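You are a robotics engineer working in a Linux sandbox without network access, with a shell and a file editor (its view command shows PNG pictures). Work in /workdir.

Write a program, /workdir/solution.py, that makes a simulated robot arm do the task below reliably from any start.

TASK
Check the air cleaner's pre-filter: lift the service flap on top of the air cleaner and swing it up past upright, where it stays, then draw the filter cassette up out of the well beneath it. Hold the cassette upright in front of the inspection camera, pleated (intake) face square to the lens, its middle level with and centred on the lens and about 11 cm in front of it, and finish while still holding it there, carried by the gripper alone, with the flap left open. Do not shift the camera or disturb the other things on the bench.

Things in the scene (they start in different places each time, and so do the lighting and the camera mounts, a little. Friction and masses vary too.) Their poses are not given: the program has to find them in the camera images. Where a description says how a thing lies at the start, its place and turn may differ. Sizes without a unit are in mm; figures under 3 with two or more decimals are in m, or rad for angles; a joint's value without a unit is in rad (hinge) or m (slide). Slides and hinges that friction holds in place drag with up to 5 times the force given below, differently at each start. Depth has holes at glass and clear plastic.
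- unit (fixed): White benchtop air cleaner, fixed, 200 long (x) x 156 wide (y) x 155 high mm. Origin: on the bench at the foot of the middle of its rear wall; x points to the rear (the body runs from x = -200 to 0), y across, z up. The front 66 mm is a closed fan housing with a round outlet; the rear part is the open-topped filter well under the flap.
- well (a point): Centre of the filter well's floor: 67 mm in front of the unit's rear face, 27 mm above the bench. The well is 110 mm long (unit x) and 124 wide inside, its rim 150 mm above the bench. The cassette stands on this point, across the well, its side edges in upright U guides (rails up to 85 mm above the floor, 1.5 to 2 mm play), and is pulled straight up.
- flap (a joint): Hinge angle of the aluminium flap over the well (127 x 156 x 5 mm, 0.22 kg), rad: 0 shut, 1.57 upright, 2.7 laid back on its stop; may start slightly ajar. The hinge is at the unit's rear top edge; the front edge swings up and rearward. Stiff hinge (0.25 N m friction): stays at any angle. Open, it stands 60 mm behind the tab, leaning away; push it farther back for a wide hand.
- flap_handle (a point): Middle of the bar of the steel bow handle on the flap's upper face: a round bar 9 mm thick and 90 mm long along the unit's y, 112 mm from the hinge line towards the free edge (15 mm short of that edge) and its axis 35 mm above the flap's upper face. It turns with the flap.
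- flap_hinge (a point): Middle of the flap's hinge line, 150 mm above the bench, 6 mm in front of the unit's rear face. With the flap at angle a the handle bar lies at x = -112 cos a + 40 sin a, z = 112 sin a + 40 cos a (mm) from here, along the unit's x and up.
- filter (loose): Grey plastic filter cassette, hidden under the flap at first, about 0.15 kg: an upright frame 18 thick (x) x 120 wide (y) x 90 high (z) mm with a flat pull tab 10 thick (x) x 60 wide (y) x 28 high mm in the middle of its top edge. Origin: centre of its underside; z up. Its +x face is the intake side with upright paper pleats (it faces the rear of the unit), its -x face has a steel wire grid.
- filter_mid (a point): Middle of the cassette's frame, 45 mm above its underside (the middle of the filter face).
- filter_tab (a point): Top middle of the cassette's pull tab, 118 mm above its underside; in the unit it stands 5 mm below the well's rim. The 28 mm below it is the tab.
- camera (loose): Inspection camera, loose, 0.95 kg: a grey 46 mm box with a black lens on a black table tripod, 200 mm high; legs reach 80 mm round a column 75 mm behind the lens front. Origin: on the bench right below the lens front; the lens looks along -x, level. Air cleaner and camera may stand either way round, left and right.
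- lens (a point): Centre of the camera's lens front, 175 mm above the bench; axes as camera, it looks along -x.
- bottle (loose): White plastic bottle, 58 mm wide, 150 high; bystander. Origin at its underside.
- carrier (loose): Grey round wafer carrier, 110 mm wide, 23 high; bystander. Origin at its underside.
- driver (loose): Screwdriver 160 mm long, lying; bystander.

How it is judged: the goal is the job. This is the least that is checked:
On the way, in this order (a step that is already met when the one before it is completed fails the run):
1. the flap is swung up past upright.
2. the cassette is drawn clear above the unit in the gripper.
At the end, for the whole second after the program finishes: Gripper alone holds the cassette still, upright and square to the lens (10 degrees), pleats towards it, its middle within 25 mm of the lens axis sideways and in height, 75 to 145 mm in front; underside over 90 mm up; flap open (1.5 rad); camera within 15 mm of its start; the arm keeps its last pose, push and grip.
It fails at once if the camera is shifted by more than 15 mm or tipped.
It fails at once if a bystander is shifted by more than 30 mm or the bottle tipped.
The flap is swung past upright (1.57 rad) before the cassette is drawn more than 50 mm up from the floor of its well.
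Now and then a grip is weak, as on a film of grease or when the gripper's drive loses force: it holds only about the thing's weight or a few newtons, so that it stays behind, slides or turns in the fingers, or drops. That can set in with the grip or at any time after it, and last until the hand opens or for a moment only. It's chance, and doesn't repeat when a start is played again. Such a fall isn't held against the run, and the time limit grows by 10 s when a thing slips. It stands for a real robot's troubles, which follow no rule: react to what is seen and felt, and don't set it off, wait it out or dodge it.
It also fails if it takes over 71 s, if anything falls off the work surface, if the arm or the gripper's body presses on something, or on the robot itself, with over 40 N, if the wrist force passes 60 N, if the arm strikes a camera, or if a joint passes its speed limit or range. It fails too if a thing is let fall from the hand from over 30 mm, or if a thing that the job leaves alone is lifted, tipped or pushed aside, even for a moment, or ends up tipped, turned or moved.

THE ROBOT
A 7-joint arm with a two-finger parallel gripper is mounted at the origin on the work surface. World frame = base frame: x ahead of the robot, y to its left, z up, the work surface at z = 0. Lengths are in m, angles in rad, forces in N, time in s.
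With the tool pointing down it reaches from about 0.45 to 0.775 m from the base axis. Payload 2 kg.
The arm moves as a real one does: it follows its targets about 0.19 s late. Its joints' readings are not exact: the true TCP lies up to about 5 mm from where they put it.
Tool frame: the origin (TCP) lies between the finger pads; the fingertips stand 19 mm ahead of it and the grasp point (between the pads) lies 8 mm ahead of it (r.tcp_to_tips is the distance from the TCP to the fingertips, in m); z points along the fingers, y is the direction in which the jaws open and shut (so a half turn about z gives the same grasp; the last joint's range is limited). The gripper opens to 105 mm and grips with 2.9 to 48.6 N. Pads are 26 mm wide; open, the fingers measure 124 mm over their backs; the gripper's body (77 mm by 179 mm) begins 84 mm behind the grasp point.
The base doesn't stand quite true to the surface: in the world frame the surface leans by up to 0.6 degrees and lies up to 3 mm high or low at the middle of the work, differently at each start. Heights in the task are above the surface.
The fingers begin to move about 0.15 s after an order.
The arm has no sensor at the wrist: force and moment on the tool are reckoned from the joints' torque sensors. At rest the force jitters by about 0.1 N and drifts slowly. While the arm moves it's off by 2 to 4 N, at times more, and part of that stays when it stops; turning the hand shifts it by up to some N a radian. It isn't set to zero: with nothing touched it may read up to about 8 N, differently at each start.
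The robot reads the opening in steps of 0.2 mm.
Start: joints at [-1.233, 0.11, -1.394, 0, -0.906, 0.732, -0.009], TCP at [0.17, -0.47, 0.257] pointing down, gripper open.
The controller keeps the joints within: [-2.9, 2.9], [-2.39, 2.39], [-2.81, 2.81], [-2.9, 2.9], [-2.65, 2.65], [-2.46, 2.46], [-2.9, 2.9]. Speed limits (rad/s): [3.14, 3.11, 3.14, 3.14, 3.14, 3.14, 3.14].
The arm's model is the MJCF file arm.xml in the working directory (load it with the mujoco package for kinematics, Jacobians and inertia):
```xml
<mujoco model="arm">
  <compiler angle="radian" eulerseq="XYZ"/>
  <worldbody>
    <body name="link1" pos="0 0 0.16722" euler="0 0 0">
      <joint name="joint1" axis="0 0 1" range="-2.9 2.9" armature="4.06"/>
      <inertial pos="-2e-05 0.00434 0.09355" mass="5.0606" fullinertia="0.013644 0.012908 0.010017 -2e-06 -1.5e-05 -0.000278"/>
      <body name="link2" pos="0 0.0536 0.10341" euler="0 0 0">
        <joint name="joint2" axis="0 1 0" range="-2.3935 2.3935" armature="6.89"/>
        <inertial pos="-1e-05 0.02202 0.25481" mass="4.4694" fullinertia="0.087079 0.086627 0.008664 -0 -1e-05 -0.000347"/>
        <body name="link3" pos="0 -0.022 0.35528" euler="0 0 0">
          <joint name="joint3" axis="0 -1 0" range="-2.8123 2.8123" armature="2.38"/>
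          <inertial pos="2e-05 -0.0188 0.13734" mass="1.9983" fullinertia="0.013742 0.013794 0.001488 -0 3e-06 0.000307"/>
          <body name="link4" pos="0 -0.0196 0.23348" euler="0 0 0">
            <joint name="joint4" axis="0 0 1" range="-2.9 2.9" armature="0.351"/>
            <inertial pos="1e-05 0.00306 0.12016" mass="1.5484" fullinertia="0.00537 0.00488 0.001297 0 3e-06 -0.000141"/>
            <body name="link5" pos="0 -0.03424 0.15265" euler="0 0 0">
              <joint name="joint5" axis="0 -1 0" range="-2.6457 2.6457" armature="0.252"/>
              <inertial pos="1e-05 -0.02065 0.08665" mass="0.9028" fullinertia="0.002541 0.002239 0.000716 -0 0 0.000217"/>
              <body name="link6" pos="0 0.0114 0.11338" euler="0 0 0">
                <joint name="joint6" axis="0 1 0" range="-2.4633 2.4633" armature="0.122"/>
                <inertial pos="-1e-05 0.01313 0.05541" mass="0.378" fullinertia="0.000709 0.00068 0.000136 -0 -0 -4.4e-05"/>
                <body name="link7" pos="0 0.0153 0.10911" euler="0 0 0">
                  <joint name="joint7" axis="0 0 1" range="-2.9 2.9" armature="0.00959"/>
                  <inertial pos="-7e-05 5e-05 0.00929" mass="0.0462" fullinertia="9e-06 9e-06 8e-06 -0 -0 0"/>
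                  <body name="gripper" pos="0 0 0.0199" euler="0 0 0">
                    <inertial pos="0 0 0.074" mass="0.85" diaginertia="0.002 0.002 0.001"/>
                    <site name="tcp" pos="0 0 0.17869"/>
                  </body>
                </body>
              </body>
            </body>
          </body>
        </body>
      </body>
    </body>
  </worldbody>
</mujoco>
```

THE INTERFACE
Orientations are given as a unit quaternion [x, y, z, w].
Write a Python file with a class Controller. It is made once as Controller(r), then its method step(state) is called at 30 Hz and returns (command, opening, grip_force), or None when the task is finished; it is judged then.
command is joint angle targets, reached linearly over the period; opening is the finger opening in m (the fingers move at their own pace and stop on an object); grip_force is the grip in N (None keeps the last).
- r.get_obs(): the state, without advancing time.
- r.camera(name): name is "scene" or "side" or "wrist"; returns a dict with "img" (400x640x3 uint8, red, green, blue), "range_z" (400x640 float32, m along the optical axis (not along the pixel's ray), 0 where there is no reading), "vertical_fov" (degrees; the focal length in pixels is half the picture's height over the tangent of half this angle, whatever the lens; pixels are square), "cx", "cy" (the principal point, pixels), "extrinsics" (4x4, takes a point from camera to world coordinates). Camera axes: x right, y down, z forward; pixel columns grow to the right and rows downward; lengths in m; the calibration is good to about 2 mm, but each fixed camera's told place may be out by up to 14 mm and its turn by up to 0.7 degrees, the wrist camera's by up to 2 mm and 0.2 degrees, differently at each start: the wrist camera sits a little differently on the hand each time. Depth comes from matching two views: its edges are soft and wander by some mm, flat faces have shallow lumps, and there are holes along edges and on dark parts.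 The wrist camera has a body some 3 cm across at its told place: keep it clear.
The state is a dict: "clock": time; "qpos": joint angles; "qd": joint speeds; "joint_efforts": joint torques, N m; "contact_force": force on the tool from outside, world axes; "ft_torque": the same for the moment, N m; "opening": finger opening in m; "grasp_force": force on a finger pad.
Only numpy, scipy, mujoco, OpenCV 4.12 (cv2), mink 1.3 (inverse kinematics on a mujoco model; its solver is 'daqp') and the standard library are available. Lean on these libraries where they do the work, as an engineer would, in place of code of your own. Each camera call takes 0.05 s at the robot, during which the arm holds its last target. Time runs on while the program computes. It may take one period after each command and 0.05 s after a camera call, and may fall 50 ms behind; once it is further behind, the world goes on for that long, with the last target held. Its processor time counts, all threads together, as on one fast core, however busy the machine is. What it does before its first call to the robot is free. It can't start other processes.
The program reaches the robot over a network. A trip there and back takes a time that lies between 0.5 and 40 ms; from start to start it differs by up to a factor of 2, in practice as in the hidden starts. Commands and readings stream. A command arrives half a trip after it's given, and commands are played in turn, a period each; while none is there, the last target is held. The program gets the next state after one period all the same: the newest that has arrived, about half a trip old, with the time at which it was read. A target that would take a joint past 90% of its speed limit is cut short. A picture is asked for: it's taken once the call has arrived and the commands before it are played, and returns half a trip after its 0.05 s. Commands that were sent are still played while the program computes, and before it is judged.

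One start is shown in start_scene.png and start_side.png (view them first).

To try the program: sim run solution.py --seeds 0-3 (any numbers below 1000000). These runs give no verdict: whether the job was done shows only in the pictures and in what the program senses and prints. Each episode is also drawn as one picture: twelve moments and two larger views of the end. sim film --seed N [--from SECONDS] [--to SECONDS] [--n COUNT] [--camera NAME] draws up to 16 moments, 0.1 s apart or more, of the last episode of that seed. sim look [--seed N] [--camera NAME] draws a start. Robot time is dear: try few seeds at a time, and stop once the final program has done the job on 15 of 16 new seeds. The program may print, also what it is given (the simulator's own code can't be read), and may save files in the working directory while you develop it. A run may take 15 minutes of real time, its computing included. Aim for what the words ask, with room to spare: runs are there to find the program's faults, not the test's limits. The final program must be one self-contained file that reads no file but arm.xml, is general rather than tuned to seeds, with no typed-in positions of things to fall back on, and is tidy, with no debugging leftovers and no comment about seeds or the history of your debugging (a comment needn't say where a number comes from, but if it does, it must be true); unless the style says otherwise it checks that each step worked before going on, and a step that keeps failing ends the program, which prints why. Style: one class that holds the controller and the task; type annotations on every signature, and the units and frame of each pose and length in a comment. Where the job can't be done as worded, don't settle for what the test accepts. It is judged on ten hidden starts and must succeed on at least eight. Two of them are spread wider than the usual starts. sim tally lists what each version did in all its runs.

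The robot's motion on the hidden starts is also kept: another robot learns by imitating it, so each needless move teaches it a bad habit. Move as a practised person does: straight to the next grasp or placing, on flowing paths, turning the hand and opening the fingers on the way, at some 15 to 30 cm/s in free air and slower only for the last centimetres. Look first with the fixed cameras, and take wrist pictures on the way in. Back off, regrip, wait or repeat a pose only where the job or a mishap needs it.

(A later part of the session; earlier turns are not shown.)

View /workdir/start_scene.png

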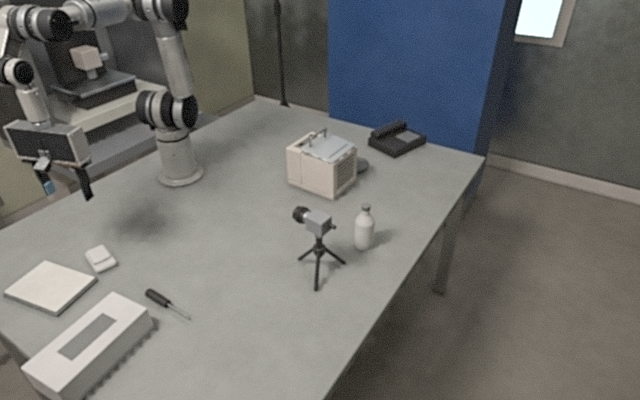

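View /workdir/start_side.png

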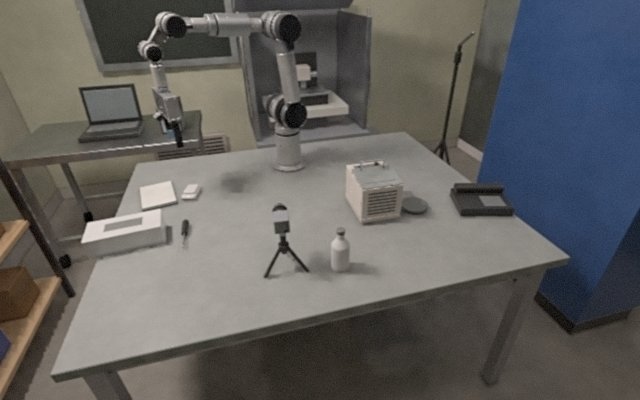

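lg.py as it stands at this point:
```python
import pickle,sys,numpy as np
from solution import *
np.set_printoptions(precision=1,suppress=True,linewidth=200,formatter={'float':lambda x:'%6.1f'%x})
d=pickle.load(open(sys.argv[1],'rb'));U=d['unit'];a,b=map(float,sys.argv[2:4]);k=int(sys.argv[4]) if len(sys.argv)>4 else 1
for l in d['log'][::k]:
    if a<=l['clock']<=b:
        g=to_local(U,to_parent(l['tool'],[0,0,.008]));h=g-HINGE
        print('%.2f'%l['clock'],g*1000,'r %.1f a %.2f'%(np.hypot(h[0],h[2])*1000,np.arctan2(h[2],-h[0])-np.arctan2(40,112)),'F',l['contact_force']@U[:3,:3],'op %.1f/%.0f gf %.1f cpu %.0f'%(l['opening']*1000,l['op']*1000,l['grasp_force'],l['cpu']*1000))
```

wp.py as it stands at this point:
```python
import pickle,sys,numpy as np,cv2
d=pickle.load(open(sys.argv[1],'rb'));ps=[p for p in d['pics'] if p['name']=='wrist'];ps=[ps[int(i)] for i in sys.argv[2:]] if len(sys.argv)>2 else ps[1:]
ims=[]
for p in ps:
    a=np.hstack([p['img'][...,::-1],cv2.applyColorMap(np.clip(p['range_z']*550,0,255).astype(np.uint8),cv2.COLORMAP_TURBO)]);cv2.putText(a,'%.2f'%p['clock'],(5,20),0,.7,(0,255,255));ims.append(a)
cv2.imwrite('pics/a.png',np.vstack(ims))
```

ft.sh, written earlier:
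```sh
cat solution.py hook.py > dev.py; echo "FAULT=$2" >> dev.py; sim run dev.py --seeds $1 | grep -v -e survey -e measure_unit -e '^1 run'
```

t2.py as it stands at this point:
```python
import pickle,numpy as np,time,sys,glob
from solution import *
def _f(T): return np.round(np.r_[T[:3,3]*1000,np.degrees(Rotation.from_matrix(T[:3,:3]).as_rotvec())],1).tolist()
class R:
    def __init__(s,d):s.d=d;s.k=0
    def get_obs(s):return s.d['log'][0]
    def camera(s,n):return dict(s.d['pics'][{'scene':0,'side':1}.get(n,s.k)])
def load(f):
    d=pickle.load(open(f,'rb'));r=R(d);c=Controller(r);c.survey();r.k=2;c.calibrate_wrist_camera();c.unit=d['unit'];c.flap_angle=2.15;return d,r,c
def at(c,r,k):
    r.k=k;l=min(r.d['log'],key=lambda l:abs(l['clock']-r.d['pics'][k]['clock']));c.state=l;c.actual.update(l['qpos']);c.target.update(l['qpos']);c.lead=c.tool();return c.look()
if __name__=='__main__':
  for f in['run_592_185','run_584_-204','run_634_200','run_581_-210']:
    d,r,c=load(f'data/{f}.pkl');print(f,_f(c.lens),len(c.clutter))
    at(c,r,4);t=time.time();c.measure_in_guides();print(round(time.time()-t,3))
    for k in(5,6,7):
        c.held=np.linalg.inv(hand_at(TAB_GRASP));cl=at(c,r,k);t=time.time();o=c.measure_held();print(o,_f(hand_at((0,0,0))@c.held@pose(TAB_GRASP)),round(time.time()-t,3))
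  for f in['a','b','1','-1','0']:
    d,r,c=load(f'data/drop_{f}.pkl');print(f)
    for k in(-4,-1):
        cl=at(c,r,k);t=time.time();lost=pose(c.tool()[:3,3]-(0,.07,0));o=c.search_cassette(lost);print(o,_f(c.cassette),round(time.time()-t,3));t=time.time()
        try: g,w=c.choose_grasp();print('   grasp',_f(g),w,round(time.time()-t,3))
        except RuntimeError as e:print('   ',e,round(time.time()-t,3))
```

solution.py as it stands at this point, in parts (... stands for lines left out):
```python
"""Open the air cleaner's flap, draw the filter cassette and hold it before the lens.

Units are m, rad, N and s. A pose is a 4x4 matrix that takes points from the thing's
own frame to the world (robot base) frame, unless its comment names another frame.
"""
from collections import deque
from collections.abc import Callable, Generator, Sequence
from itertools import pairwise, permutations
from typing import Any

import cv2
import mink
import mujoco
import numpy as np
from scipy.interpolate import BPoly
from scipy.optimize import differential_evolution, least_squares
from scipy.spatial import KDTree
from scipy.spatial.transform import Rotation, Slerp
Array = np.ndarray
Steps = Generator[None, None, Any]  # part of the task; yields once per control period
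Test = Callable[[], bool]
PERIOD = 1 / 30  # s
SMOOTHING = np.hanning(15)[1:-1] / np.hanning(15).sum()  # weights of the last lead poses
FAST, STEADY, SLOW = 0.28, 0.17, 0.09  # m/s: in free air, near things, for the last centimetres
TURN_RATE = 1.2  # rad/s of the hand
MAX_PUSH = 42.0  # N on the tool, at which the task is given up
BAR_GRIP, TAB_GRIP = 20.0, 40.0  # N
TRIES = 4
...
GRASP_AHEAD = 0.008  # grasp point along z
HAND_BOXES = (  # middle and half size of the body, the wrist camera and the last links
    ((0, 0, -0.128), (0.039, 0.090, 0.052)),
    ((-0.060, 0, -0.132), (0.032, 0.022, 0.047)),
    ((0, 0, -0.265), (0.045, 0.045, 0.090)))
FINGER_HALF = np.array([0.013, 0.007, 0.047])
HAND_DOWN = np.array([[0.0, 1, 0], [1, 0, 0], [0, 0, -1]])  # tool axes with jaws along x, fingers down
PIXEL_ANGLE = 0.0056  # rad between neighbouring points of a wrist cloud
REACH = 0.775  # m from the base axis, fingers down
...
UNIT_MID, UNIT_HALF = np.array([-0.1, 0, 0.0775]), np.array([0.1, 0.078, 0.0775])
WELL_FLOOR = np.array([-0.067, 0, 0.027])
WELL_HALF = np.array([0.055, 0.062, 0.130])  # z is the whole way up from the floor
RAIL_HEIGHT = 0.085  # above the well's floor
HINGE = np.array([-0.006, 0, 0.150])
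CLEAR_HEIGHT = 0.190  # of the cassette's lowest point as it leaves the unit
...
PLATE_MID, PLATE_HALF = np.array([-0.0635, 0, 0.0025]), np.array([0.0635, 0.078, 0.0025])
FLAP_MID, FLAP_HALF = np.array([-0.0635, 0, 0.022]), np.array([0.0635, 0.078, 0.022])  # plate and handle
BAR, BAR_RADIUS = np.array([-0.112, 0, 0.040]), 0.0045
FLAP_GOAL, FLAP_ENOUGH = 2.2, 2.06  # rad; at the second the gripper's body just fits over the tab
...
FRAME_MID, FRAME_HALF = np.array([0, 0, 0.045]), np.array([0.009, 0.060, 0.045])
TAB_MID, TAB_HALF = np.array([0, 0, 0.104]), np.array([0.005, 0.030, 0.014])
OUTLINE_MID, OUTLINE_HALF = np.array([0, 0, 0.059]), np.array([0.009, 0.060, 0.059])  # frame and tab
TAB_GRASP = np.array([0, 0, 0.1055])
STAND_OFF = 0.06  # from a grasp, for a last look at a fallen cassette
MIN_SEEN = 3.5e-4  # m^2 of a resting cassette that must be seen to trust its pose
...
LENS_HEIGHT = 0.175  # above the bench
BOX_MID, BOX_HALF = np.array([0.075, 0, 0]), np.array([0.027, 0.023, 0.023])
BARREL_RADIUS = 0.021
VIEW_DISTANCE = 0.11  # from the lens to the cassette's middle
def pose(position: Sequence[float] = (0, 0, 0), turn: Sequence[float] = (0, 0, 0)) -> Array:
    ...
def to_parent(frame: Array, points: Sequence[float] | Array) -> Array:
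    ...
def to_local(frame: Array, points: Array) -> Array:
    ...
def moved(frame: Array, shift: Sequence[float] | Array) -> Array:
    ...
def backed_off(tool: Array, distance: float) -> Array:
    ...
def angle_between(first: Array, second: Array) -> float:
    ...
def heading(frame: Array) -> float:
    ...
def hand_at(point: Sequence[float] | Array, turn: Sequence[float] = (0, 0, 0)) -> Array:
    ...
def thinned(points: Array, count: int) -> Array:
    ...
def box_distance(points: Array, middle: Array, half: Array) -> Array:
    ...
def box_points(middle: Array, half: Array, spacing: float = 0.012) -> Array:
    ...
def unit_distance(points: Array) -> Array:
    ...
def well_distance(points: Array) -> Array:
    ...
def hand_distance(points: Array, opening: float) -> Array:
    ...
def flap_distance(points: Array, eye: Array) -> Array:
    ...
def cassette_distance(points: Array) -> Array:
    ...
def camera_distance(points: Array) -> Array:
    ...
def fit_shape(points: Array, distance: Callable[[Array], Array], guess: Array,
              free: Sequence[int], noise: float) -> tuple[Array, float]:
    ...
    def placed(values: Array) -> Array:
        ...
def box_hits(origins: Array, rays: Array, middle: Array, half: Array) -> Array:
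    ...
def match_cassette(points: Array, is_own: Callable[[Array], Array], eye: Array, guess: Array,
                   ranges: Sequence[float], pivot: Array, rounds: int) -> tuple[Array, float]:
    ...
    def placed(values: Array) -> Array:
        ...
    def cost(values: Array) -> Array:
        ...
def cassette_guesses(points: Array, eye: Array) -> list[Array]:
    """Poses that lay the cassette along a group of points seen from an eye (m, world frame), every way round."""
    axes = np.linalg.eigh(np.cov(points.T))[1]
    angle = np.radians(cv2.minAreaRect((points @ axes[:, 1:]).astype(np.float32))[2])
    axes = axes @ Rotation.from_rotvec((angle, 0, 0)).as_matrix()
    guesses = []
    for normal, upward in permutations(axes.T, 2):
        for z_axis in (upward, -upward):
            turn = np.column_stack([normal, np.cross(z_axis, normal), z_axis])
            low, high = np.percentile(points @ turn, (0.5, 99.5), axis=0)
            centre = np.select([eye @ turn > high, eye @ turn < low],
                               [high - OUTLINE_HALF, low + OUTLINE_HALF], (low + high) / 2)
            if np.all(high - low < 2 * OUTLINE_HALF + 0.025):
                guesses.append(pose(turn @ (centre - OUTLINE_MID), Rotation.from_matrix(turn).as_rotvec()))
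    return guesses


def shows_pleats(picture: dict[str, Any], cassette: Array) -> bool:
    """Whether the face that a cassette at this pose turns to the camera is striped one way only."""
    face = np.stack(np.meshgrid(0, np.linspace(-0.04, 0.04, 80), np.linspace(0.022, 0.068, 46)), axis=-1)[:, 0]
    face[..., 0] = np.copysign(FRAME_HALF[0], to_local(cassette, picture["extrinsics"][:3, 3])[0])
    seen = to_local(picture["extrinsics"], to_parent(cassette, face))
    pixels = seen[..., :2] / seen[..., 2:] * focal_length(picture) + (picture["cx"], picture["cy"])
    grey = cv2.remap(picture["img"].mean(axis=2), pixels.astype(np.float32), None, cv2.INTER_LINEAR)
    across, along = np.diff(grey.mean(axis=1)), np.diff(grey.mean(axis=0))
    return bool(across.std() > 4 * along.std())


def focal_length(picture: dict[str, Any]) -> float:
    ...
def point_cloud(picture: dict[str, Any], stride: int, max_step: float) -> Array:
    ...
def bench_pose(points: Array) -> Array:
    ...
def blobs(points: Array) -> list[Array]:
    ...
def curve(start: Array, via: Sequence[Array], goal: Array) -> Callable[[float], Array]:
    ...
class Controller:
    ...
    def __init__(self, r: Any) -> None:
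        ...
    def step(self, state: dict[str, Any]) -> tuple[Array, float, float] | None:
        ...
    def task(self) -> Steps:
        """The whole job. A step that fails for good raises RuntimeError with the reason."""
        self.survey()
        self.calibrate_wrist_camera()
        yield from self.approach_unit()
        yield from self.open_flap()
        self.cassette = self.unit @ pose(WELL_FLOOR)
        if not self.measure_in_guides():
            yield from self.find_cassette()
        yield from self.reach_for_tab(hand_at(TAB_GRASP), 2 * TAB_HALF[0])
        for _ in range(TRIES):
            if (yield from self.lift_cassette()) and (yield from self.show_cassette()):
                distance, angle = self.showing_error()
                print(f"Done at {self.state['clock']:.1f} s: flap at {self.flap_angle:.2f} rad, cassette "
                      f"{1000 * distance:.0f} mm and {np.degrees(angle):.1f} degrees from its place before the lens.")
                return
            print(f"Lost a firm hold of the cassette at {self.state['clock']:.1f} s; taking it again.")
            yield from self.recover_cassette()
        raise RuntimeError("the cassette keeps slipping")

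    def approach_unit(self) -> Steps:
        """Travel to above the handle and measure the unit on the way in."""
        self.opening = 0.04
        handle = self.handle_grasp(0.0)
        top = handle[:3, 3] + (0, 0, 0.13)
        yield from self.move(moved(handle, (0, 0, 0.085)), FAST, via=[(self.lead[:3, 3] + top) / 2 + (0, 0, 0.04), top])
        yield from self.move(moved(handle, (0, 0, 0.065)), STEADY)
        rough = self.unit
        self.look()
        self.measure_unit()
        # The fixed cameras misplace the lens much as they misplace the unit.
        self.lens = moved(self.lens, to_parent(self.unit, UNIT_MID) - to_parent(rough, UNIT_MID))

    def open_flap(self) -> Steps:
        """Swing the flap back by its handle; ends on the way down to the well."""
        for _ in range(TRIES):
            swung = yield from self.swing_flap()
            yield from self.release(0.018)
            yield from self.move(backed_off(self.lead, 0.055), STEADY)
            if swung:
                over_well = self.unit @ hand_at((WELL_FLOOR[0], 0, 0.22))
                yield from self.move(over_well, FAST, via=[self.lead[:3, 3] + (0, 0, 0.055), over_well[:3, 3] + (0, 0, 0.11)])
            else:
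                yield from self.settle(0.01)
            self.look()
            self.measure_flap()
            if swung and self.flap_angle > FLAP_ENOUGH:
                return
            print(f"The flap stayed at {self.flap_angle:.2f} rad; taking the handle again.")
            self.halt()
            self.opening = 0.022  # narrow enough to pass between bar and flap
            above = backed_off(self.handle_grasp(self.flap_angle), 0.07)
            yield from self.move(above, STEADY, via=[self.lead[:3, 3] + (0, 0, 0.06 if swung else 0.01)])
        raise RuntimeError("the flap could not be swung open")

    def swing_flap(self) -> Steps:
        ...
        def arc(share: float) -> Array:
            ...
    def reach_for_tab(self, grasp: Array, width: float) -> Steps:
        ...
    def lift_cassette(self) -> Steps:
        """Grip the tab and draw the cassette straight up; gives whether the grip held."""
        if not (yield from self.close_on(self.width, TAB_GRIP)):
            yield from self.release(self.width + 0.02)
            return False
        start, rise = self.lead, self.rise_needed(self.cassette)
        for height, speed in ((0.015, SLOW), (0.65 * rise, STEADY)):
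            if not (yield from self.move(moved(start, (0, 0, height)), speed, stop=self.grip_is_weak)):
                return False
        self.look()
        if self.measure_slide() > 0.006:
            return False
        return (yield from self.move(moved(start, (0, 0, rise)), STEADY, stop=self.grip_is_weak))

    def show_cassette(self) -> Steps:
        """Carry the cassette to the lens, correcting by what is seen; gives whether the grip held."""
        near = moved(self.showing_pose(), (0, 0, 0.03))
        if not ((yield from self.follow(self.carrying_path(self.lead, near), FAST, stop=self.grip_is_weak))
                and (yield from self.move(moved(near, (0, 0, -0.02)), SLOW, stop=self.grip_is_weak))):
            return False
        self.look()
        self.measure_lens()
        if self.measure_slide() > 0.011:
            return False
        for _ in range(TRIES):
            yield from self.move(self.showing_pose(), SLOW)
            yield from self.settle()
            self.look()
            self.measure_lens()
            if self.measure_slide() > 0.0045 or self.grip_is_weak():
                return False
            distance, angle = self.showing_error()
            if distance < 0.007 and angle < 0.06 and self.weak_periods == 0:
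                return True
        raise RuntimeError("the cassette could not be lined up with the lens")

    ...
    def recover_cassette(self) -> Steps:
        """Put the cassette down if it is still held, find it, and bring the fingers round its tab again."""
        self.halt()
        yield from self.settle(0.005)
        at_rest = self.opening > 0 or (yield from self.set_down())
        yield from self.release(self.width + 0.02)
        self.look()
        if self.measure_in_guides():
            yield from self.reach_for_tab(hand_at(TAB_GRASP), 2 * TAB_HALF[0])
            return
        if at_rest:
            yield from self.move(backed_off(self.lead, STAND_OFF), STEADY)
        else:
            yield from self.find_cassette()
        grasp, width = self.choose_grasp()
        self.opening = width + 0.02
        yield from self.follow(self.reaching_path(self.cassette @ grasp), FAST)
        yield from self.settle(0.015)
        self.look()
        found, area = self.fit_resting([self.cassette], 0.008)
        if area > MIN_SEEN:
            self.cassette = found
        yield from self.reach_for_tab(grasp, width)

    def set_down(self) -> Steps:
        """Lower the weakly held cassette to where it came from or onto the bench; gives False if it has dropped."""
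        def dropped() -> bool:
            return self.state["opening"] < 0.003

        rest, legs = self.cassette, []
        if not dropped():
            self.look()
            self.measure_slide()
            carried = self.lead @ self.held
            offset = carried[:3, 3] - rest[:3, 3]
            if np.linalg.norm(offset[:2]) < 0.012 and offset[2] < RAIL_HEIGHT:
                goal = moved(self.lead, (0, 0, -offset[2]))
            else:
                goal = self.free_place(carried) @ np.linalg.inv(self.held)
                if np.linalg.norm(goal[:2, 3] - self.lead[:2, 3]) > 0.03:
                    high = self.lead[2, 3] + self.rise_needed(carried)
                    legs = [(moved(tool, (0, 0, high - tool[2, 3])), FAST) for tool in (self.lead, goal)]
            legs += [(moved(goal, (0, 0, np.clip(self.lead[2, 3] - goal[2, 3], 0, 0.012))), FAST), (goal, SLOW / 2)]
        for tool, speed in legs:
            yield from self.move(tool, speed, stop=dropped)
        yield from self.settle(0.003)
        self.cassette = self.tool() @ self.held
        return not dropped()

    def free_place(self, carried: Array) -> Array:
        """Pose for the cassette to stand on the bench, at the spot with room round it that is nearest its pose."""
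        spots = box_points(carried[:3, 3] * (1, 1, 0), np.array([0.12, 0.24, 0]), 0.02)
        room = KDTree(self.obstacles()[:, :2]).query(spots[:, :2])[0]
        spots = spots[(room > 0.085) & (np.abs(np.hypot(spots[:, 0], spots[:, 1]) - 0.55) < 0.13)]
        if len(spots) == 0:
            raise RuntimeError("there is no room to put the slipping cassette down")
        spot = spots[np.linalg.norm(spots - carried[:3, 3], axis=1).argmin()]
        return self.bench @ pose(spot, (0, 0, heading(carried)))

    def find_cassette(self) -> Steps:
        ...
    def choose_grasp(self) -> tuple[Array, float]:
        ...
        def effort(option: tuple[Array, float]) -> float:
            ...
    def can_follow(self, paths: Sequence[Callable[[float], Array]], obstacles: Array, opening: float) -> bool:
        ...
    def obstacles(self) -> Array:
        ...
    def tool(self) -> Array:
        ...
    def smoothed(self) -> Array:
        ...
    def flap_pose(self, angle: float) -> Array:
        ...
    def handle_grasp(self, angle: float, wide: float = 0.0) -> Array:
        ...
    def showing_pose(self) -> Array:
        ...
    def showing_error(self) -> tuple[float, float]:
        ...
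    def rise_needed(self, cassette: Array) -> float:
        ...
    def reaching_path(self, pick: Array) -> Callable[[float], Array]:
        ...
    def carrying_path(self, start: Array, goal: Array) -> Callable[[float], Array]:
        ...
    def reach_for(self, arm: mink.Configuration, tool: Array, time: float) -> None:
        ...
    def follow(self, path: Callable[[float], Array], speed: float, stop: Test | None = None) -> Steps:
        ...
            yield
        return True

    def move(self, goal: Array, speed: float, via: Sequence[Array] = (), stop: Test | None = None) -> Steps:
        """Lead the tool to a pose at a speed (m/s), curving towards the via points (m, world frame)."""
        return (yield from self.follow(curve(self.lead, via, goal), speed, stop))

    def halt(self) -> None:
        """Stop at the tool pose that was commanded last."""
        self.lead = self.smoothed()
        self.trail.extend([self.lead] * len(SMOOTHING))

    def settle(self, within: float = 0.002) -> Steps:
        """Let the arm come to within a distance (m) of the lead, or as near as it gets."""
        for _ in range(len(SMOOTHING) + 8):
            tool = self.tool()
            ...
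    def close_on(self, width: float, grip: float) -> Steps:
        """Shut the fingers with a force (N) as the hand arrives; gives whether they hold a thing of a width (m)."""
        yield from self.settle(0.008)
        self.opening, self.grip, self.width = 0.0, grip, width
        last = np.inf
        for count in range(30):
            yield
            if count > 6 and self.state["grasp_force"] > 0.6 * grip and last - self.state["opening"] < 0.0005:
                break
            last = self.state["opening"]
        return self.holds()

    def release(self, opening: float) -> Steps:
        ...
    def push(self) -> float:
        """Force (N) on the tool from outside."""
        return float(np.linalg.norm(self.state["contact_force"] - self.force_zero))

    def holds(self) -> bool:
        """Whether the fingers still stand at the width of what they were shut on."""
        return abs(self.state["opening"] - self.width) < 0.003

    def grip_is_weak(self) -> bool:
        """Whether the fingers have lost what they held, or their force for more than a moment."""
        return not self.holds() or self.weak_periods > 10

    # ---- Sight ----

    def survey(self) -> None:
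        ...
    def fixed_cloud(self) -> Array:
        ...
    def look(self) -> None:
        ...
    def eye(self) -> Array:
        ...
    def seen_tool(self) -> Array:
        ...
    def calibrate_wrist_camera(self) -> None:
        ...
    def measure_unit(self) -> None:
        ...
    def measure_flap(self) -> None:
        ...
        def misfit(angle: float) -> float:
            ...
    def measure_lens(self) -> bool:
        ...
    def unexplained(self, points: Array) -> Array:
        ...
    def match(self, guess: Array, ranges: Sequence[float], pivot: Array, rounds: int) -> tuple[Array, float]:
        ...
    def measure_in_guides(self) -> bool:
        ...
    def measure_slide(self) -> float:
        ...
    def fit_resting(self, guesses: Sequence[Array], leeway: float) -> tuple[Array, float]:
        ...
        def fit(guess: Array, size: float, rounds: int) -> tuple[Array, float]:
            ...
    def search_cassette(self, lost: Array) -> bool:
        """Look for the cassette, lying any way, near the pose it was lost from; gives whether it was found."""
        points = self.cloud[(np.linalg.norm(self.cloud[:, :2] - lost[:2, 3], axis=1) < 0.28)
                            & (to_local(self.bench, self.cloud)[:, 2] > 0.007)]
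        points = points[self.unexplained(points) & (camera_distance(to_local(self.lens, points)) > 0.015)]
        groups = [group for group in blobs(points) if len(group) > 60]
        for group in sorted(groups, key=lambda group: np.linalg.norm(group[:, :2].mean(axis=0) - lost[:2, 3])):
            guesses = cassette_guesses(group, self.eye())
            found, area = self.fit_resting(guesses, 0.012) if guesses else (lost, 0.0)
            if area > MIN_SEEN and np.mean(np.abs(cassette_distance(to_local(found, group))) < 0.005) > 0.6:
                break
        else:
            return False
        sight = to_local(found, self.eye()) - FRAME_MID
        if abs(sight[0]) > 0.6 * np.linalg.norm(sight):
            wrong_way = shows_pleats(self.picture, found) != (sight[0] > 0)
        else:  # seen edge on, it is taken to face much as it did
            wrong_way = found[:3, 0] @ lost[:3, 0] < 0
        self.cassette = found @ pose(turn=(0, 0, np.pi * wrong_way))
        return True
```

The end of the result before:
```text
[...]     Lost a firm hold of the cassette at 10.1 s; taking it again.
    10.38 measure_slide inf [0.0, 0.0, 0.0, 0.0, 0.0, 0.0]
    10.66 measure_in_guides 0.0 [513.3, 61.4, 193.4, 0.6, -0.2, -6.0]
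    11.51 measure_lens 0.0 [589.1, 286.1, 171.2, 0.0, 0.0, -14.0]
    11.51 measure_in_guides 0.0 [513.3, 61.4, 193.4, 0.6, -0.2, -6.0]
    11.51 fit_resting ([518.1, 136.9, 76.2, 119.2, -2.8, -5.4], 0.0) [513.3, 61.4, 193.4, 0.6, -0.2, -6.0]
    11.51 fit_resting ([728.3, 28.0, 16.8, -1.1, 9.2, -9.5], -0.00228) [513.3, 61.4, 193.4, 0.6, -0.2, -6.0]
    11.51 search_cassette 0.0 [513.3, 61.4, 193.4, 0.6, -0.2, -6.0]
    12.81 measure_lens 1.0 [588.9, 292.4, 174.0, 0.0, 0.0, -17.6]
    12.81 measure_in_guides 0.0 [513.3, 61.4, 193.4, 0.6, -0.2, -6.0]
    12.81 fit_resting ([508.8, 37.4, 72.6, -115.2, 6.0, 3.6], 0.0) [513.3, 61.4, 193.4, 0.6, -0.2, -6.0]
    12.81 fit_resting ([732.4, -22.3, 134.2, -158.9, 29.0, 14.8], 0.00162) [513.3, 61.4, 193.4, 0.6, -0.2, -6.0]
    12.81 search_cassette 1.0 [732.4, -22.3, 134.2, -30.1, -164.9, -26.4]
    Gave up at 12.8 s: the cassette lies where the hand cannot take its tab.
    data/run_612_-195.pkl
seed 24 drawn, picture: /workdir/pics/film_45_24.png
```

```bash
cd /workdir; python lg.py data/run_605_-159.pkl 8.1 9.3 2; python wp.py data/run_612_-195.pkl -2 -1; cp data/run_612_-195.pkl data/drop_c.pkl
```

View /workdir/pics/a.png

```text
8.12 [ -67.6    0.0  131.6] r 64.3 a -0.63 F [  -1.3   -2.4  -10.1] op 9.8/0 gf 39.9 cpu 0
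8.19 [ -67.7    0.0  133.2] r 63.9 a -0.61 F [  -1.3   -2.5  -10.5] op 9.8/0 gf 39.9 cpu 0
8.26 [ -67.8    0.1  135.5] r 63.5 a -0.57 F [   1.1   -2.7  -10.9] op 9.8/0 gf 39.9 cpu 0
8.32 [ -68.1    0.5  138.7] r 63.1 a -0.52 F [   4.1   -3.1  -12.1] op 9.8/0 gf 39.9 cpu 0
8.39 [ -68.6    1.1  144.3] r 62.9 a -0.43 F [  -0.4   -2.9   -9.4] op 10.5/0 gf 0.6 cpu 0
8.46 [ -70.1    1.7  152.5] r 64.2 a -0.30 F [  -4.3   -2.4   -9.2] op 15.8/0 gf 0.0 cpu 2
8.53 [ -68.8    1.1  162.1] r 63.9 a -0.15 F [  -3.1   -4.5   -9.1] op 17.5/0 gf 0.0 cpu 0
8.59 [ -67.6    0.6  169.6] r 64.7 a -0.03 F [  -2.8   -4.3   -7.8] op 17.9/0 gf 0.0 cpu 0
8.71 [ -68.8    1.1  174.4] r 67.3 a 0.03 F [  -3.1   -4.0   -7.8] op 17.9/0 gf 0.0 cpu 0
8.78 [ -69.8    1.6  174.7] r 68.4 a 0.03 F [  -3.9   -3.7   -7.8] op 17.9/0 gf 0.0 cpu 4
8.84 [ -69.2    1.3  175.1] r 68.0 a 0.03 F [  -3.9   -4.1   -7.4] op 17.9/0 gf 0.0 cpu 0
8.91 [ -67.3    0.5  175.4] r 66.4 a 0.05 F [  -4.0   -3.8   -6.8] op 17.2/0 gf 0.0 cpu 1
8.97 [ -66.1   -0.0  174.1] r 64.8 a 0.04 F [  -2.9   -3.6   -6.1] op 9.8/0 gf 0.0 cpu 1
9.04 [ -66.5    0.2  169.5] r 63.6 a -0.03 F [  -2.6   -3.9   -5.6] op 2.6/0 gf 0.0 cpu 1
9.11 [ -66.6    0.2  162.4] r 61.8 a -0.14 F [  -1.9   -3.0   -5.6] op 0.7/0 gf 0.0 cpu 0
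9.18 [ -66.8    0.3  155.0] r 61.0 a -0.26 F [  -4.9    4.5   56.4] op 0.5/0 gf 30.3 cpu 0
```

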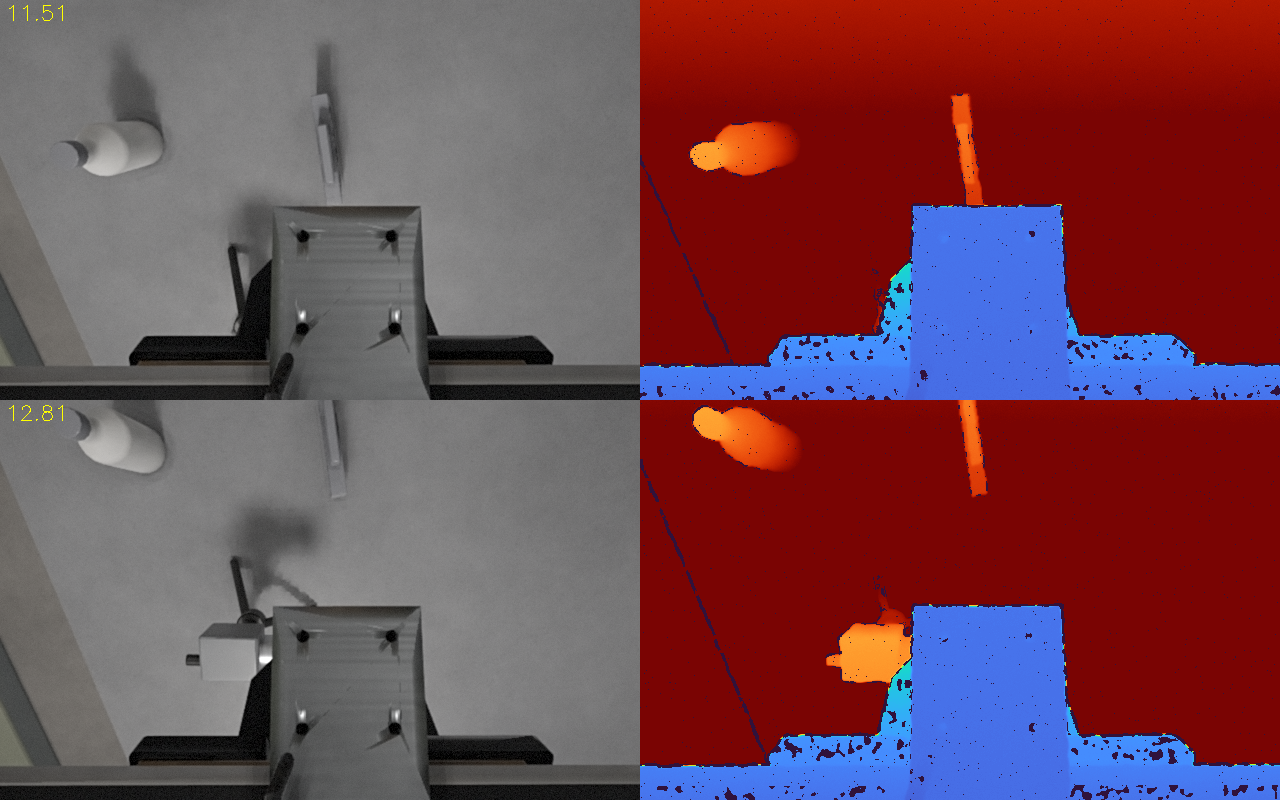

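```bash
cd /workdir; python - <<'E'
s=open('solution.py').read()
a=s.index('    def set_down');b=s.index('    def free_place')
s=s[:a]+'''    def set_down(self) -> Steps:
        """Lower the weakly held cassette to where it came from or onto the bench; gives False if it drops."""
        self.look()
        self.measure_slide()
        carried = self.lead @ self.held
        offset = carried[:3, 3] - self.cassette[:3, 3]
        legs = []
        if np.linalg.norm(offset[:2]) < 0.012 and offset[2] < RAIL_HEIGHT:
            goal = moved(self.lead, (0, 0, -offset[2]))
        else:
            goal = self.free_place(carried) @ np.linalg.inv(self.held)
            if np.linalg.norm(goal[:2, 3] - self.lead[:2, 3]) > 0.03:
                high = self.lead[2, 3] + self.rise_needed(carried)
                legs = [(moved(tool, (0, 0, high - tool[2, 3])), FAST) for tool in (self.lead, goal)]
        # Slowly at the end: were it to drop now, the shut fingers would come down on its tab.
        legs += [(moved(goal, (0, 0, np.clip(self.lead[2, 3] - goal[2, 3], 0, 0.045))), STEADY), (goal, SLOW / 2)]
        for tool, speed in legs:
            yield from self.move(tool, speed, stop=self.is_empty)
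        for _ in SMOOTHING:
            if self.is_empty():
                self.halt(moved(self.tool(), (0, 0, 0.005)))
                return False
            yield
        self.cassette = self.lead @ self.held
        return True

'''+s[b:]
s=s.replace('''        self.halt()
        yield from self.settle(0.005)
        at_rest = self.opening > 0 or (yield from self.set_down())
        yield from self.release(self.width + 0.02)
        self.look()''','''        self.halt(self.smoothed())
        yield from self.settle(0.005)
        at_rest = self.opening > 0 or (not self.is_empty() and (yield from self.set_down()))
        if not at_rest:
            self.cassette = self.tool() @ self.held
        yield from self.release(self.width + 0.02)
        self.look()''')
s=s.replace('self.halt()','self.halt(self.smoothed())').replace('''    def halt(self) -> None:
        """Stop at the tool pose that was commanded last."""
        self.lead = self.smoothed()
''','''    def halt(self, tool: Array) -> None:
        """Drop what is left of the move and stop at a tool pose."""
        self.lead = tool
''')
s=s.replace('''    def grip_is_weak''','''    def is_empty(self) -> bool:
        """Whether there is nothing between the fingers."""
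        return self.state["opening"] < 0.003 or (not self.holds() and self.state["grasp_force"] < 0.5)

    def grip_is_weak''')
s=s.replace('''self.width = 0.0, grip, width
''','''self.width = 0.0, grip, width
        self.force_zero = self.state["contact_force"]
''').replace('distance < 0.007 and angle < 0.06','distance < 0.009 and angle < 0.075')
a=s.index('    axes = np.linalg.eigh');b=s.index('def shows_pleats')
s=s[:a]+'''    guesses = []
    # It rests either square to the bench or leaning, along the points' own plane.
    for axes in (np.eye(3)[:, [2, 0, 1]], np.linalg.eigh(np.cov(points.T))[1]):
        angle = np.radians(cv2.minAreaRect((points @ axes[:, 1:]).astype(np.float32))[2])
        axes = axes @ Rotation.from_rotvec((angle, 0, 0)).as_matrix()
        for (normal, upward), sign in product(permutations(axes.T, 2), (1, -1)):
            turn = np.column_stack([normal, sign * np.cross(upward, normal), sign * upward])
            low, high = np.percentile(points @ turn, (0.5, 99.5), axis=0)
            centre = np.select([eye @ turn > high, eye @ turn < low],
                               [high - OUTLINE_HALF, low + OUTLINE_HALF], (low + high) / 2)
            if np.all(high - low < 2 * OUTLINE_HALF + 0.025):
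                guesses.append(pose(turn @ (centre - OUTLINE_MID), Rotation.from_matrix(turn).as_rotvec()))
    return guesses


'''+s[b:]
s=s.replace('pairwise, permutations','pairwise, permutations, product')
s=s.replace('''        groups = [group for group in blobs(points) if len(group) > 60]
''','''        known = KDTree(self.clutter)
        groups = [group for group in blobs(points) if len(group) > 60 and np.median(known.query(group)[0]) > 0.018]
''')
s=s.replace('''        self.lens = moved(self.lens, to_parent(self.unit, UNIT_MID) - to_parent(rough, UNIT_MID))''','''        error = to_parent(self.unit, UNIT_MID) - to_parent(rough, UNIT_MID)
        self.lens, self.clutter = moved(self.lens, error), self.clutter + error''').replace('misplace the lens much','misplace the other things much')
open('solution.py','w').write(s)
E
cat > t5.py <<'E'
from t2 import *
for f,ks in [(f,(-4,-1)) for f in['a','b','1','-1','0']]+[('c',(-2,-1))]:
    d,r,c=load(f'data/drop_{f}.pkl');print(f)
    for k in ks:
        at(c,r,k);t=time.time();lost=pose(c.tool()[:3,3]-(0,.07,0));o=c.search_cassette(lost);print(o,_f(c.cassette),round(time.time()-t,3),end='');t=time.time()
        try: g,w=c.choose_grasp();print('   grasp',_f(g),w,round(time.time()-t,3))
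        except RuntimeError as e:print('   ',e,round(time.time()-t,3))
E
OMP_NUM_THREADS=1 python t5.py
```

```text
a
Traceback (most recent call last):
  File "/workdir/t5.py", line 5, in <module>
    at(c,r,k);t=time.time();lost=pose(c.tool()[:3,3]-(0,.07,0));o=c.search_cassette(lost);print(o,_f(c.cassette),round(time.time()-t,3),end='');t=time.time()
                                                                                                  ^^
NameError: name '_f' is not defined. Did you mean: 'f'?
```

```bash
cd /workdir; sed -i '1a from t2 import _f' t5.py; OMP_NUM_THREADS=1 python t5.py;  sh ft.sh 22 "('open',lambda s,p:s.width>.0095 and p[2]>.142,.5)";  sh ft.sh 24 "('open',lambda s,p:s.width>.0095 and abs(p[1])>.15,.3)"; sh ft.sh 25 "('open',lambda s,p:s.width>.0095 and abs(p[1])>.02,.3)"; sh ft.sh 26 "('weak',lambda s,p:s.width>.0095 and p[2]>.13,9)"
```

```text
a
True [502.3, -39.8, 0.5, 0.6, 2.1, 0.1] 0.443   grasp [0.0, 0.0, 113.5, 127.3, 127.3, 0.0] 0.01 0.121
True [502.9, -39.7, 0.4, 0.5, 0.1, -0.6] 0.452   grasp [0.0, 0.0, 113.5, 127.3, 127.3, 0.0] 0.01 0.117
b
True [505.8, 28.7, -0.8, 0.4, -0.7, 6.1] 0.36   grasp [0.0, 0.0, 113.5, 127.3, 127.3, 0.0] 0.01 0.096
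True [504.3, 29.7, -0.9, 0.4, -0.1, 6.3] 0.391   grasp [0.0, 0.0, 113.5, 127.3, 127.3, 0.0] 0.01 0.26
1
True [466.6, -22.1, 8.3, -13.5, 89.0, 14.1] 0.299    the cassette lies where the hand cannot take its tab 0.172
True [467.9, -22.3, 8.3, -12.6, 89.4, 13.5] 0.489    the cassette lies where the hand cannot take its tab 0.237
-1
True [466.1, -8.0, 8.2, 8.4, -88.0, 8.1] 0.289   grasp [16.4, 0.0, 113.0, 0.0, -120.0, -0.0] 0.06 0.445
True [467.2, -6.7, 8.3, 9.6, -88.2, 9.0] 0.301   grasp [16.4, 0.0, 113.0, 0.0, -120.0, -0.0] 0.06 0.455
0
True [507.5, -134.5, 58.8, -89.4, -1.9, 5.6] 0.465   grasp [0.0, -5.7, 115.2, -100.8, -100.8, -41.8] 0.01 0.124
True [507.0, -131.7, 59.1, -90.0, -2.6, 4.3] 0.458   grasp [0.0, -5.7, 115.2, -100.8, -100.8, -41.8] 0.01 0.124
c
True [514.2, 89.4, -1.8, 0.5, 1.5, -6.0] 0.464   grasp [0.0, 0.0, 113.5, 127.3, 127.3, 0.0] 0.01 0.125
True [512.0, 89.1, -2.0, 0.8, 1.0, -5.5] 0.441   grasp [0.0, 0.0, 113.5, 127.3, 127.3, 0.0] 0.01 0.126
seed 22: ran (14.6 s)
  peaks (forces smoothed over 0.04 s; joint_speed as a share of its limit): {'wrist_N': 17.93, 'joint_speed': 0.45}
  printed:
    1.93 measure_flap None 0.035
    6.47 measure_flap None 2.15
    6.47 measure_in_guides 1.0 [537.4, -165.4, 24.6, 0.2, 0.5, 4.9]
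    FAULT at 8.225 [-0.068  0.     0.143]
    Lost a firm hold of the cassette at 8.4 s; taking it again.
    8.69 measure_in_guides 1.0 [541.0, -165.1, 23.7, 0.2, 0.5, 4.9]
    10.51 measure_slide 0.0016 [0.0, 0.0, 0.0, 0.0, 0.0, 0.0]
    12.39 measure_lens 1.0 [616.7, 197.9, 168.6, 0.0, 0.0, 11.3]
    12.39 measure_slide 0.0015 [0.0, 0.0, 0.0, 0.0, 0.0, 0.0]
    13.24 measure_lens 1.0 [616.7, 197.4, 168.6, 0.0, 0.0, 11.6]
    13.24 measure_slide 0.0014 [0.0, 0.0, 0.0, 0.0, 0.0, 0.0]
    Done at 13.2 s: flap at 2.15 rad, cassette 3 mm and 0.2 degrees from its place before the lens.
    data/run_605_-159.pkl
seed 22 drawn, picture: /workdir/pics/film_46_22.png
seed 24: ran (18.1 s, 0.32 s of it while the program computed)
  peaks (forces smoothed over 0.04 s; joint_speed as a share of its limit): {'wrist_N': 12.04, 'joint_speed': 0.53}
  printed:
    1.86 measure_flap None 0.0
    6.44 measure_flap None 2.155
    6.44 measure_in_guides 1.0 [543.7, -195.0, 22.8, 0.9, -0.1, -0.3]
    8.56 measure_slide 0.002 [0.0, 0.0, 0.0, 0.0, 0.0, 0.0]
    FAULT at 9.875 [-0.086  0.155  0.312]
    Lost a firm hold of the cassette at 10.1 s; taking it again.
    10.47 measure_in_guides 0.0 [513.1, 59.9, 195.8, 0.7, -0.2, -5.8]
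    11.29 measure_lens 0.0 [589.1, 286.1, 171.2, 0.0, 0.0, -14.0]
    11.29 measure_in_guides 0.0 [513.1, 59.9, 195.8, 0.7, -0.2, -5.8]
    11.29 fit_resting ([515.6, 86.5, -2.2, 0.4, -1.4, -8.2], 0.00096) [513.1, 59.9, 195.8, 0.7, -0.2, -5.8]
    11.29 search_cassette 1.0 [515.6, 86.5, -2.2, 0.4, -1.4, -8.2]
    11.29 choose_grasp ([0.0, 0.0, 113.5, 127.3, 127.3, 0.0], np.float64(0.01)) [515.6, 86.5, -2.2, 0.4, -1.4, -8.2]
    12.69 fit_resting ([515.6, 86.6, -1.0, -0.3, -3.2, -6.6], 0.00057) [515.6, 86.5, -2.2, 0.4, -1.4, -8.2]
    14.55 measure_slide 0.0018 [0.0, 0.0, 0.0, 0.0, 0.0, 0.0]
    15.93 measure_lens 1.0 [586.5, 287.6, 173.8, 0.0, 0.0, -14.3]
    15.93 measure_slide 0.002 [0.0, -1.1, -1.5, 0.4, -0.0, -0.0]
    16.75 measure_lens 1.0 [585.6, 287.6, 173.7, 0.0, 0.0, -14.5]
    16.75 measure_slide 0.0006 [0.0, -1.1, -1.5, 0.4, -0.0, -0.0]
    Done at 16.8 s: flap at 2.16 rad, cassette 3 mm and 0.3 degrees from its place before the lens.
    data/run_612_-195.pkl
seed 24 drawn, picture: /workdir/pics/film_47_24.png
seed 25: ran (27.19 s, 0.33 s of it while the program computed)
  peaks (forces smoothed over 0.04 s; joint_speed as a share of its limit): {'wrist_N': 18.23, 'joint_speed': 0.42}
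  printed:
    2.86 measure_flap None 0.095
    7.28 measure_flap None 2.15
    7.28 measure_in_guides 1.0 [519.6, 165.6, 26.5, -0.1, 0.8, -4.9]
    9.39 measure_slide 0.0018 [0.0, 0.0, 0.0, 0.0, 0.0, 0.0]
    FAULT at 10.2083 [-0.072 -0.02   0.301]
    Lost a firm hold of the cassette at 10.4 s; taking it again.
    10.84 measure_in_guides 0.0 [500.4, 51.1, 196.8, 0.0, 0.6, -2.2]
    11.69 measure_lens 0.0 [552.0, -298.4, 174.9, 0.0, 0.0, 7.5]
    11.69 measure_in_guides 0.0 [500.4, 51.1, 196.8, 0.0, 0.6, -2.2]
    11.69 fit_resting ([497.2, 48.6, 60.0, -4.5, -125.0, 125.2], 0.00149) [500.4, 51.1, 196.8, 0.0, 0.6, -2.2]
    11.69 search_cassette 1.0 [497.2, 48.6, 60.0, 89.8, -3.2, -3.3]
    11.69 choose_grasp ([0.0, 5.7, 115.2, 100.8, 100.8, -41.8], np.float64(0.01)) [497.2, 48.6, 60.0, 89.8, -3.2, -3.3]
    13.88 fit_resting ([506.8, 48.9, 62.7, 90.0, -4.6, -5.3], 0.00019) [497.2, 48.6, 60.0, 89.8, -3.2, -3.3]
    15.90 measure_slide inf [0.0, 2.8, -2.8, 45.0, 0.0, 0.0]
    Lost a firm hold of the cassette at 15.9 s; taking it again.
    16.12 measure_slide inf [0.0, 2.8, -2.8, 45.0, 0.0, 0.0]
    19.80 measure_in_guides 0.0 [487.9, 0.6, 2.5, 0.3, 0.9, -4.2]
    20.22 choose_grasp ([0.0, 0.0, 113.5, 127.3, 127.3, 0.0], np.float64(0.01)) [487.9, 0.6, 2.5, 0.3, 0.9, -4.2]
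    21.22 fit_resting ([484.9, 5.3, 0.7, 0.5, 0.9, -4.9], 0.00057) [487.9, 0.6, 2.5, 0.3, 0.9, -4.2]
    23.27 measure_slide 0.0009 [0.0, 0.0, 0.0, 0.0, 0.0, 0.0]
    25.12 measure_lens 1.0 [557.0, -298.4, 174.1, 0.0, 0.0, 10.3]
    25.12 measure_slide 0.001 [0.0, 0.0, 0.0, 0.0, 0.0, 0.0]
    25.84 measure_lens 1.0 [557.3, -298.3, 174.4, 0.0, 0.0, 9.8]
    25.84 measure_slide 0.0016 [0.0, 0.0, 0.0, 0.0, 0.0, 0.0]
    Done at 25.8 s: flap at 2.15 rad, cassette 1 mm and 0.4 degrees from its place before the lens.
    data/run_587_160.pkl
seed 25 drawn, picture: /workdir/pics/film_48_25.png
seed 26: ran (15.65 s)
  peaks (forces smoothed over 0.04 s; joint_speed as a share of its limit): {'wrist_N': 17.19, 'joint_speed': 0.52}
  printed:
    2.89 measure_flap None 0.06
    7.41 measure_flap None 2.145
    7.41 measure_in_guides 1.0 [540.0, 171.5, 22.8, 0.1, 0.5, 6.5]
    FAULT at 8.7583 [-0.067  0.     0.138]
    Lost a firm hold of the cassette at 9.5 s; taking it again.
    9.46 measure_slide 0.0029 [-0.0, 0.4, 2.6, 0.5, 0.0, 0.0]
    10.14 measure_in_guides 1.0 [539.3, 171.4, 22.4, 0.1, 0.5, 6.5]
    11.29 measure_slide 0.0015 [0.0, 0.0, 0.0, 0.0, 0.0, 0.0]
    13.42 measure_lens 1.0 [581.1, -247.7, 170.5, 0.0, 0.0, -10.9]
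    13.42 measure_slide 0.0017 [0.0, 0.0, 0.0, 0.0, 0.0, 0.0]
    14.30 measure_lens 1.0 [582.0, -247.5, 170.9, 0.0, 0.0, -12.1]
    14.30 measure_slide 0.0016 [0.0, 0.0, 0.0, 0.0, 0.0, 0.0]
    Done at 14.3 s: flap at 2.15 rad, cassette 4 mm and 1.2 degrees from its place before the lens.
    data/run_606_179.pkl
seed 26 drawn, picture: /workdir/pics/film_49_26.png
```

```bash
cd /workdir; python - <<'E'
s=open('solution.py').read()
s=s.replace("if self.measure_slide() > 0.006:","if 0.006 < self.measure_slide() < np.inf:  # a leaning grasp may hide it")
s=s.replace('''Lost a firm hold of the cassette at {self.state['clock']:.1f} s; taking it again.''','''No sure hold of the cassette at {self.state['clock']:.1f} s; taking it again.''')
open('solution.py','w').write(s)
E
cat >> hook.py <<'E'
def topple(mode,dx,dy,yaw):
    base=Controller.show_cassette
    def f(s):
        Controller.show_cassette=base
        yield from s.move(moved(s.lead,(dx,dy,0))@pose(turn=(0,0,yaw)),FAST)
        yield from s.move(moved(s.lead,(0.02*mode,0,-.145))@pose(turn=(0.35*mode,0,0)),FAST)
        yield from s.settle()
        s.width=.05;s.opening=.05
        for i in range(12): yield
        s.opening=0;s.width=.01
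        return False
    Controller.show_cassette=f
E
sh ft.sh 1 "topple(-1,-.03,.22,0)"; sh ft.sh 7 "topple(1,-.09,.2,0)"; sh ft.sh 27 "('open',lambda s,p:s.width<.0095 and p[0]>.02,.3)"
```

```text
seed 1: ran (27.57 s, 0.63 s of it while the program computed)
  peaks (forces smoothed over 0.04 s; joint_speed as a share of its limit): {'wrist_N': 13.94, 'joint_speed': 0.56}
  printed:
    1.76 measure_flap None 0.09
    6.17 measure_flap None 2.145
    6.17 measure_in_guides 1.0 [530.8, -220.8, 25.4, 0.6, 0.7, 15.0]
    8.29 measure_slide 0.0028 [0.0, -0.1, 2.5, 0.7, -0.0, -0.0]
    No sure hold of the cassette at 11.1 s; taking it again.
    11.22 measure_in_guides 0.0 [518.2, 9.9, 54.4, 3.8, -19.3, 14.8]
    12.57 measure_lens 1.0 [601.5, 131.7, 171.8, 0.0, 0.0, -3.2]
    12.57 measure_in_guides 0.0 [518.2, 9.9, 54.4, 3.8, -19.3, 14.8]
    12.57 fit_resting ([500.8, 15.5, 8.1, 9.9, -88.1, 9.9], 0.01256) [518.2, 9.9, 54.4, 3.8, -19.3, 14.8]
    12.57 search_cassette 1.0 [500.8, 15.5, 8.1, 9.9, -88.1, 9.9]
    12.57 choose_grasp ([16.4, 0.0, 113.0, 0.0, -120.0, -0.0], np.float64(0.06)) [500.8, 15.5, 8.1, 9.9, -88.1, 9.9]
    15.26 fit_resting ([499.5, 13.6, 7.4, 10.5, -88.4, 9.7], 0.01009) [500.8, 15.5, 8.1, 9.9, -88.1, 9.9]
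    17.11 measure_slide 0.0061 [0.0, 4.8, -14.7, -45.6, -45.6, -81.4]
    No sure hold of the cassette at 17.1 s; taking it again.
    17.37 measure_slide 0.0006 [0.0, 4.8, -14.7, -45.6, -45.6, -81.4]
    18.98 measure_in_guides 0.0 [499.0, 13.5, 7.4, 10.4, -87.0, 9.8]
    19.40 choose_grasp ([16.4, 0.0, 113.0, 0.0, -120.0, -0.0], np.float64(0.06)) [499.0, 13.5, 7.4, 10.4, -87.0, 9.8]
    19.82 fit_resting ([498.8, 13.6, 7.9, 10.3, -88.8, 9.7], 0.00998) [499.0, 13.5, 7.4, 10.4, -87.0, 9.8]
    21.71 measure_slide 0.0034 [-0.0, 2.1, -13.2, -46.3, -46.3, -81.1]
    23.57 measure_lens 0.0 [601.5, 131.7, 171.8, 0.0, 0.0, -3.2]
    23.57 measure_slide 0.0011 [-0.0, 2.1, -13.2, -46.3, -46.3, -81.1]
    24.32 measure_lens 1.0 [606.2, 125.8, 175.6, 0.0, 0.0, 13.8]
    24.32 measure_slide 0.0013 [-0.0, 2.1, -13.2, -46.3, -46.3, -81.1]
    25.43 measure_lens 1.0 [606.8, 126.3, 175.6, 0.0, 0.0, 8.3]
    25.43 measure_slide 0.0008 [-0.0, 2.1, -13.2, -46.3, -46.3, -81.1]
    26.22 measure_lens 1.0 [607.2, 127.2, 175.7, 0.0, 0.0, 5.6]
    26.22 measure_slide 0.0013 [-0.0, 2.1, -13.2, -46.3, -46.3, -81.1]
    Done at 26.2 s: flap at 2.15 rad, cassette 5 mm and 3.1 degrees from its place before the lens.
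    data/run_596_-203.pkl
seed 1 drawn, picture: /workdir/pics/film_50_1.png
seed 7: ran (28.9 s, 0.29 s of it while the program computed)
  peaks (forces smoothed over 0.04 s; joint_speed as a share of its limit): {'wrist_N': 18.12, 'joint_speed': 0.76}
  printed:
    1.96 measure_flap None 0.05
    6.47 measure_flap None 2.155
    6.47 measure_in_guides 1.0 [528.9, -157.1, 24.2, 1.0, 0.2, -10.2]
    8.59 measure_slide 0.0027 [0.0, -0.1, 2.6, 0.3, 0.0, -0.0]
    No sure hold of the cassette at 11.4 s; taking it again.
    11.47 measure_in_guides 0.0 [421.9, 49.8, 52.6, 3.0, 20.1, -9.9]
    12.86 measure_lens 1.0 [583.1, 253.4, 174.9, 0.0, 0.0, 11.3]
    12.86 measure_in_guides 0.0 [421.9, 49.8, 52.6, 3.0, 20.1, -9.9]
    12.86 fit_resting ([435.3, 54.4, 7.3, 122.7, -8.5, 125.3], 0.01248) [421.9, 49.8, 52.6, 3.0, 20.1, -9.9]
    12.86 search_cassette 1.0 [435.3, 54.4, 7.3, 6.2, 88.6, -4.9]
    12.86 choose_grasp ([-15.2, 0.0, 114.7, -0.0, 135.0, -0.0], np.float64(0.06)) [435.3, 54.4, 7.3, 6.2, 88.6, -4.9]
    15.07 fit_resting ([437.6, 53.8, 9.9, 5.9, 90.0, -5.4], 0.00139) [435.3, 54.4, 7.3, 6.2, 88.6, -4.9]
    17.08 measure_slide inf [-0.0, -4.2, -9.2, 35.2, 35.2, -84.9]
    19.10 measure_lens 1.0 [580.9, 252.6, 173.2, 0.0, 0.0, 12.4]
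    19.10 measure_slide inf [-0.0, -4.2, -9.2, 35.2, 35.2, -84.9]
    No sure hold of the cassette at 19.1 s; taking it again.
    19.85 measure_slide inf [-0.0, -4.2, -9.2, 35.2, 35.2, -84.9]
    22.10 measure_in_guides 0.0 [463.5, 221.6, -1.6, 0.6, 0.3, 11.1]
    22.52 choose_grasp ([0.0, 0.0, 113.5, 127.3, -127.3, 0.0], np.float64(0.01)) [463.5, 221.6, -1.6, 0.6, 0.3, 11.1]
    24.33 fit_resting ([463.7, 220.4, 0.3, 0.5, -1.3, 8.7], 0.00055) [463.5, 221.6, -1.6, 0.6, 0.3, 11.1]
    26.15 measure_slide 0.0016 [0.0, 0.0, 0.0, 0.0, 0.0, 180.0]
    26.83 measure_lens 1.0 [582.5, 252.5, 174.9, 0.0, 0.0, 9.9]
    26.83 measure_slide 0.0018 [0.0, 0.0, 0.0, 0.0, 0.0, 180.0]
    27.55 measure_lens 1.0 [582.2, 253.0, 174.9, 0.0, 0.0, 9.6]
    27.55 measure_slide 0.0012 [0.0, 0.0, 0.0, 0.0, 0.0, 180.0]
    Done at 27.6 s: flap at 2.16 rad, cassette 2 mm and 0.4 degrees from its place before the lens.
    data/run_595_-169.pkl
seed 7 drawn, picture: /workdir/pics/film_51_7.png
seed 27: ran (12.37 s)
  peaks (forces smoothed over 0.04 s; joint_speed as a share of its limit): {'wrist_N': 19.26, 'joint_speed': 0.51}
  printed:
    2.02 measure_flap None 0.11
    FAULT at 4.7417 [0.023 0.001 0.271]
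    6.51 measure_flap None 2.115
    6.51 measure_in_guides 1.0 [565.0, -169.0, 24.8, 0.7, 0.1, -6.6]
    8.62 measure_slide 0.0048 [0.0, 0.6, 3.5, 2.1, -0.0, 0.0]
    10.34 measure_lens 1.0 [597.8, 95.6, 173.0, 0.0, 0.0, -10.4]
    10.34 measure_slide 0.0025 [-0.0, 0.5, 2.0, 0.3, -0.0, 0.0]
    11.03 measure_lens 1.0 [597.4, 94.9, 173.0, 0.0, 0.0, -10.4]
    11.03 measure_slide 0.0018 [-0.0, 0.5, 2.0, 0.3, -0.0, 0.0]
    Done at 11.0 s: flap at 2.12 rad, cassette 1 mm and 0.3 degrees from its place before the lens.
    data/run_632_-176.pkl
seed 27 drawn, picture: /workdir/pics/film_52_27.png
```

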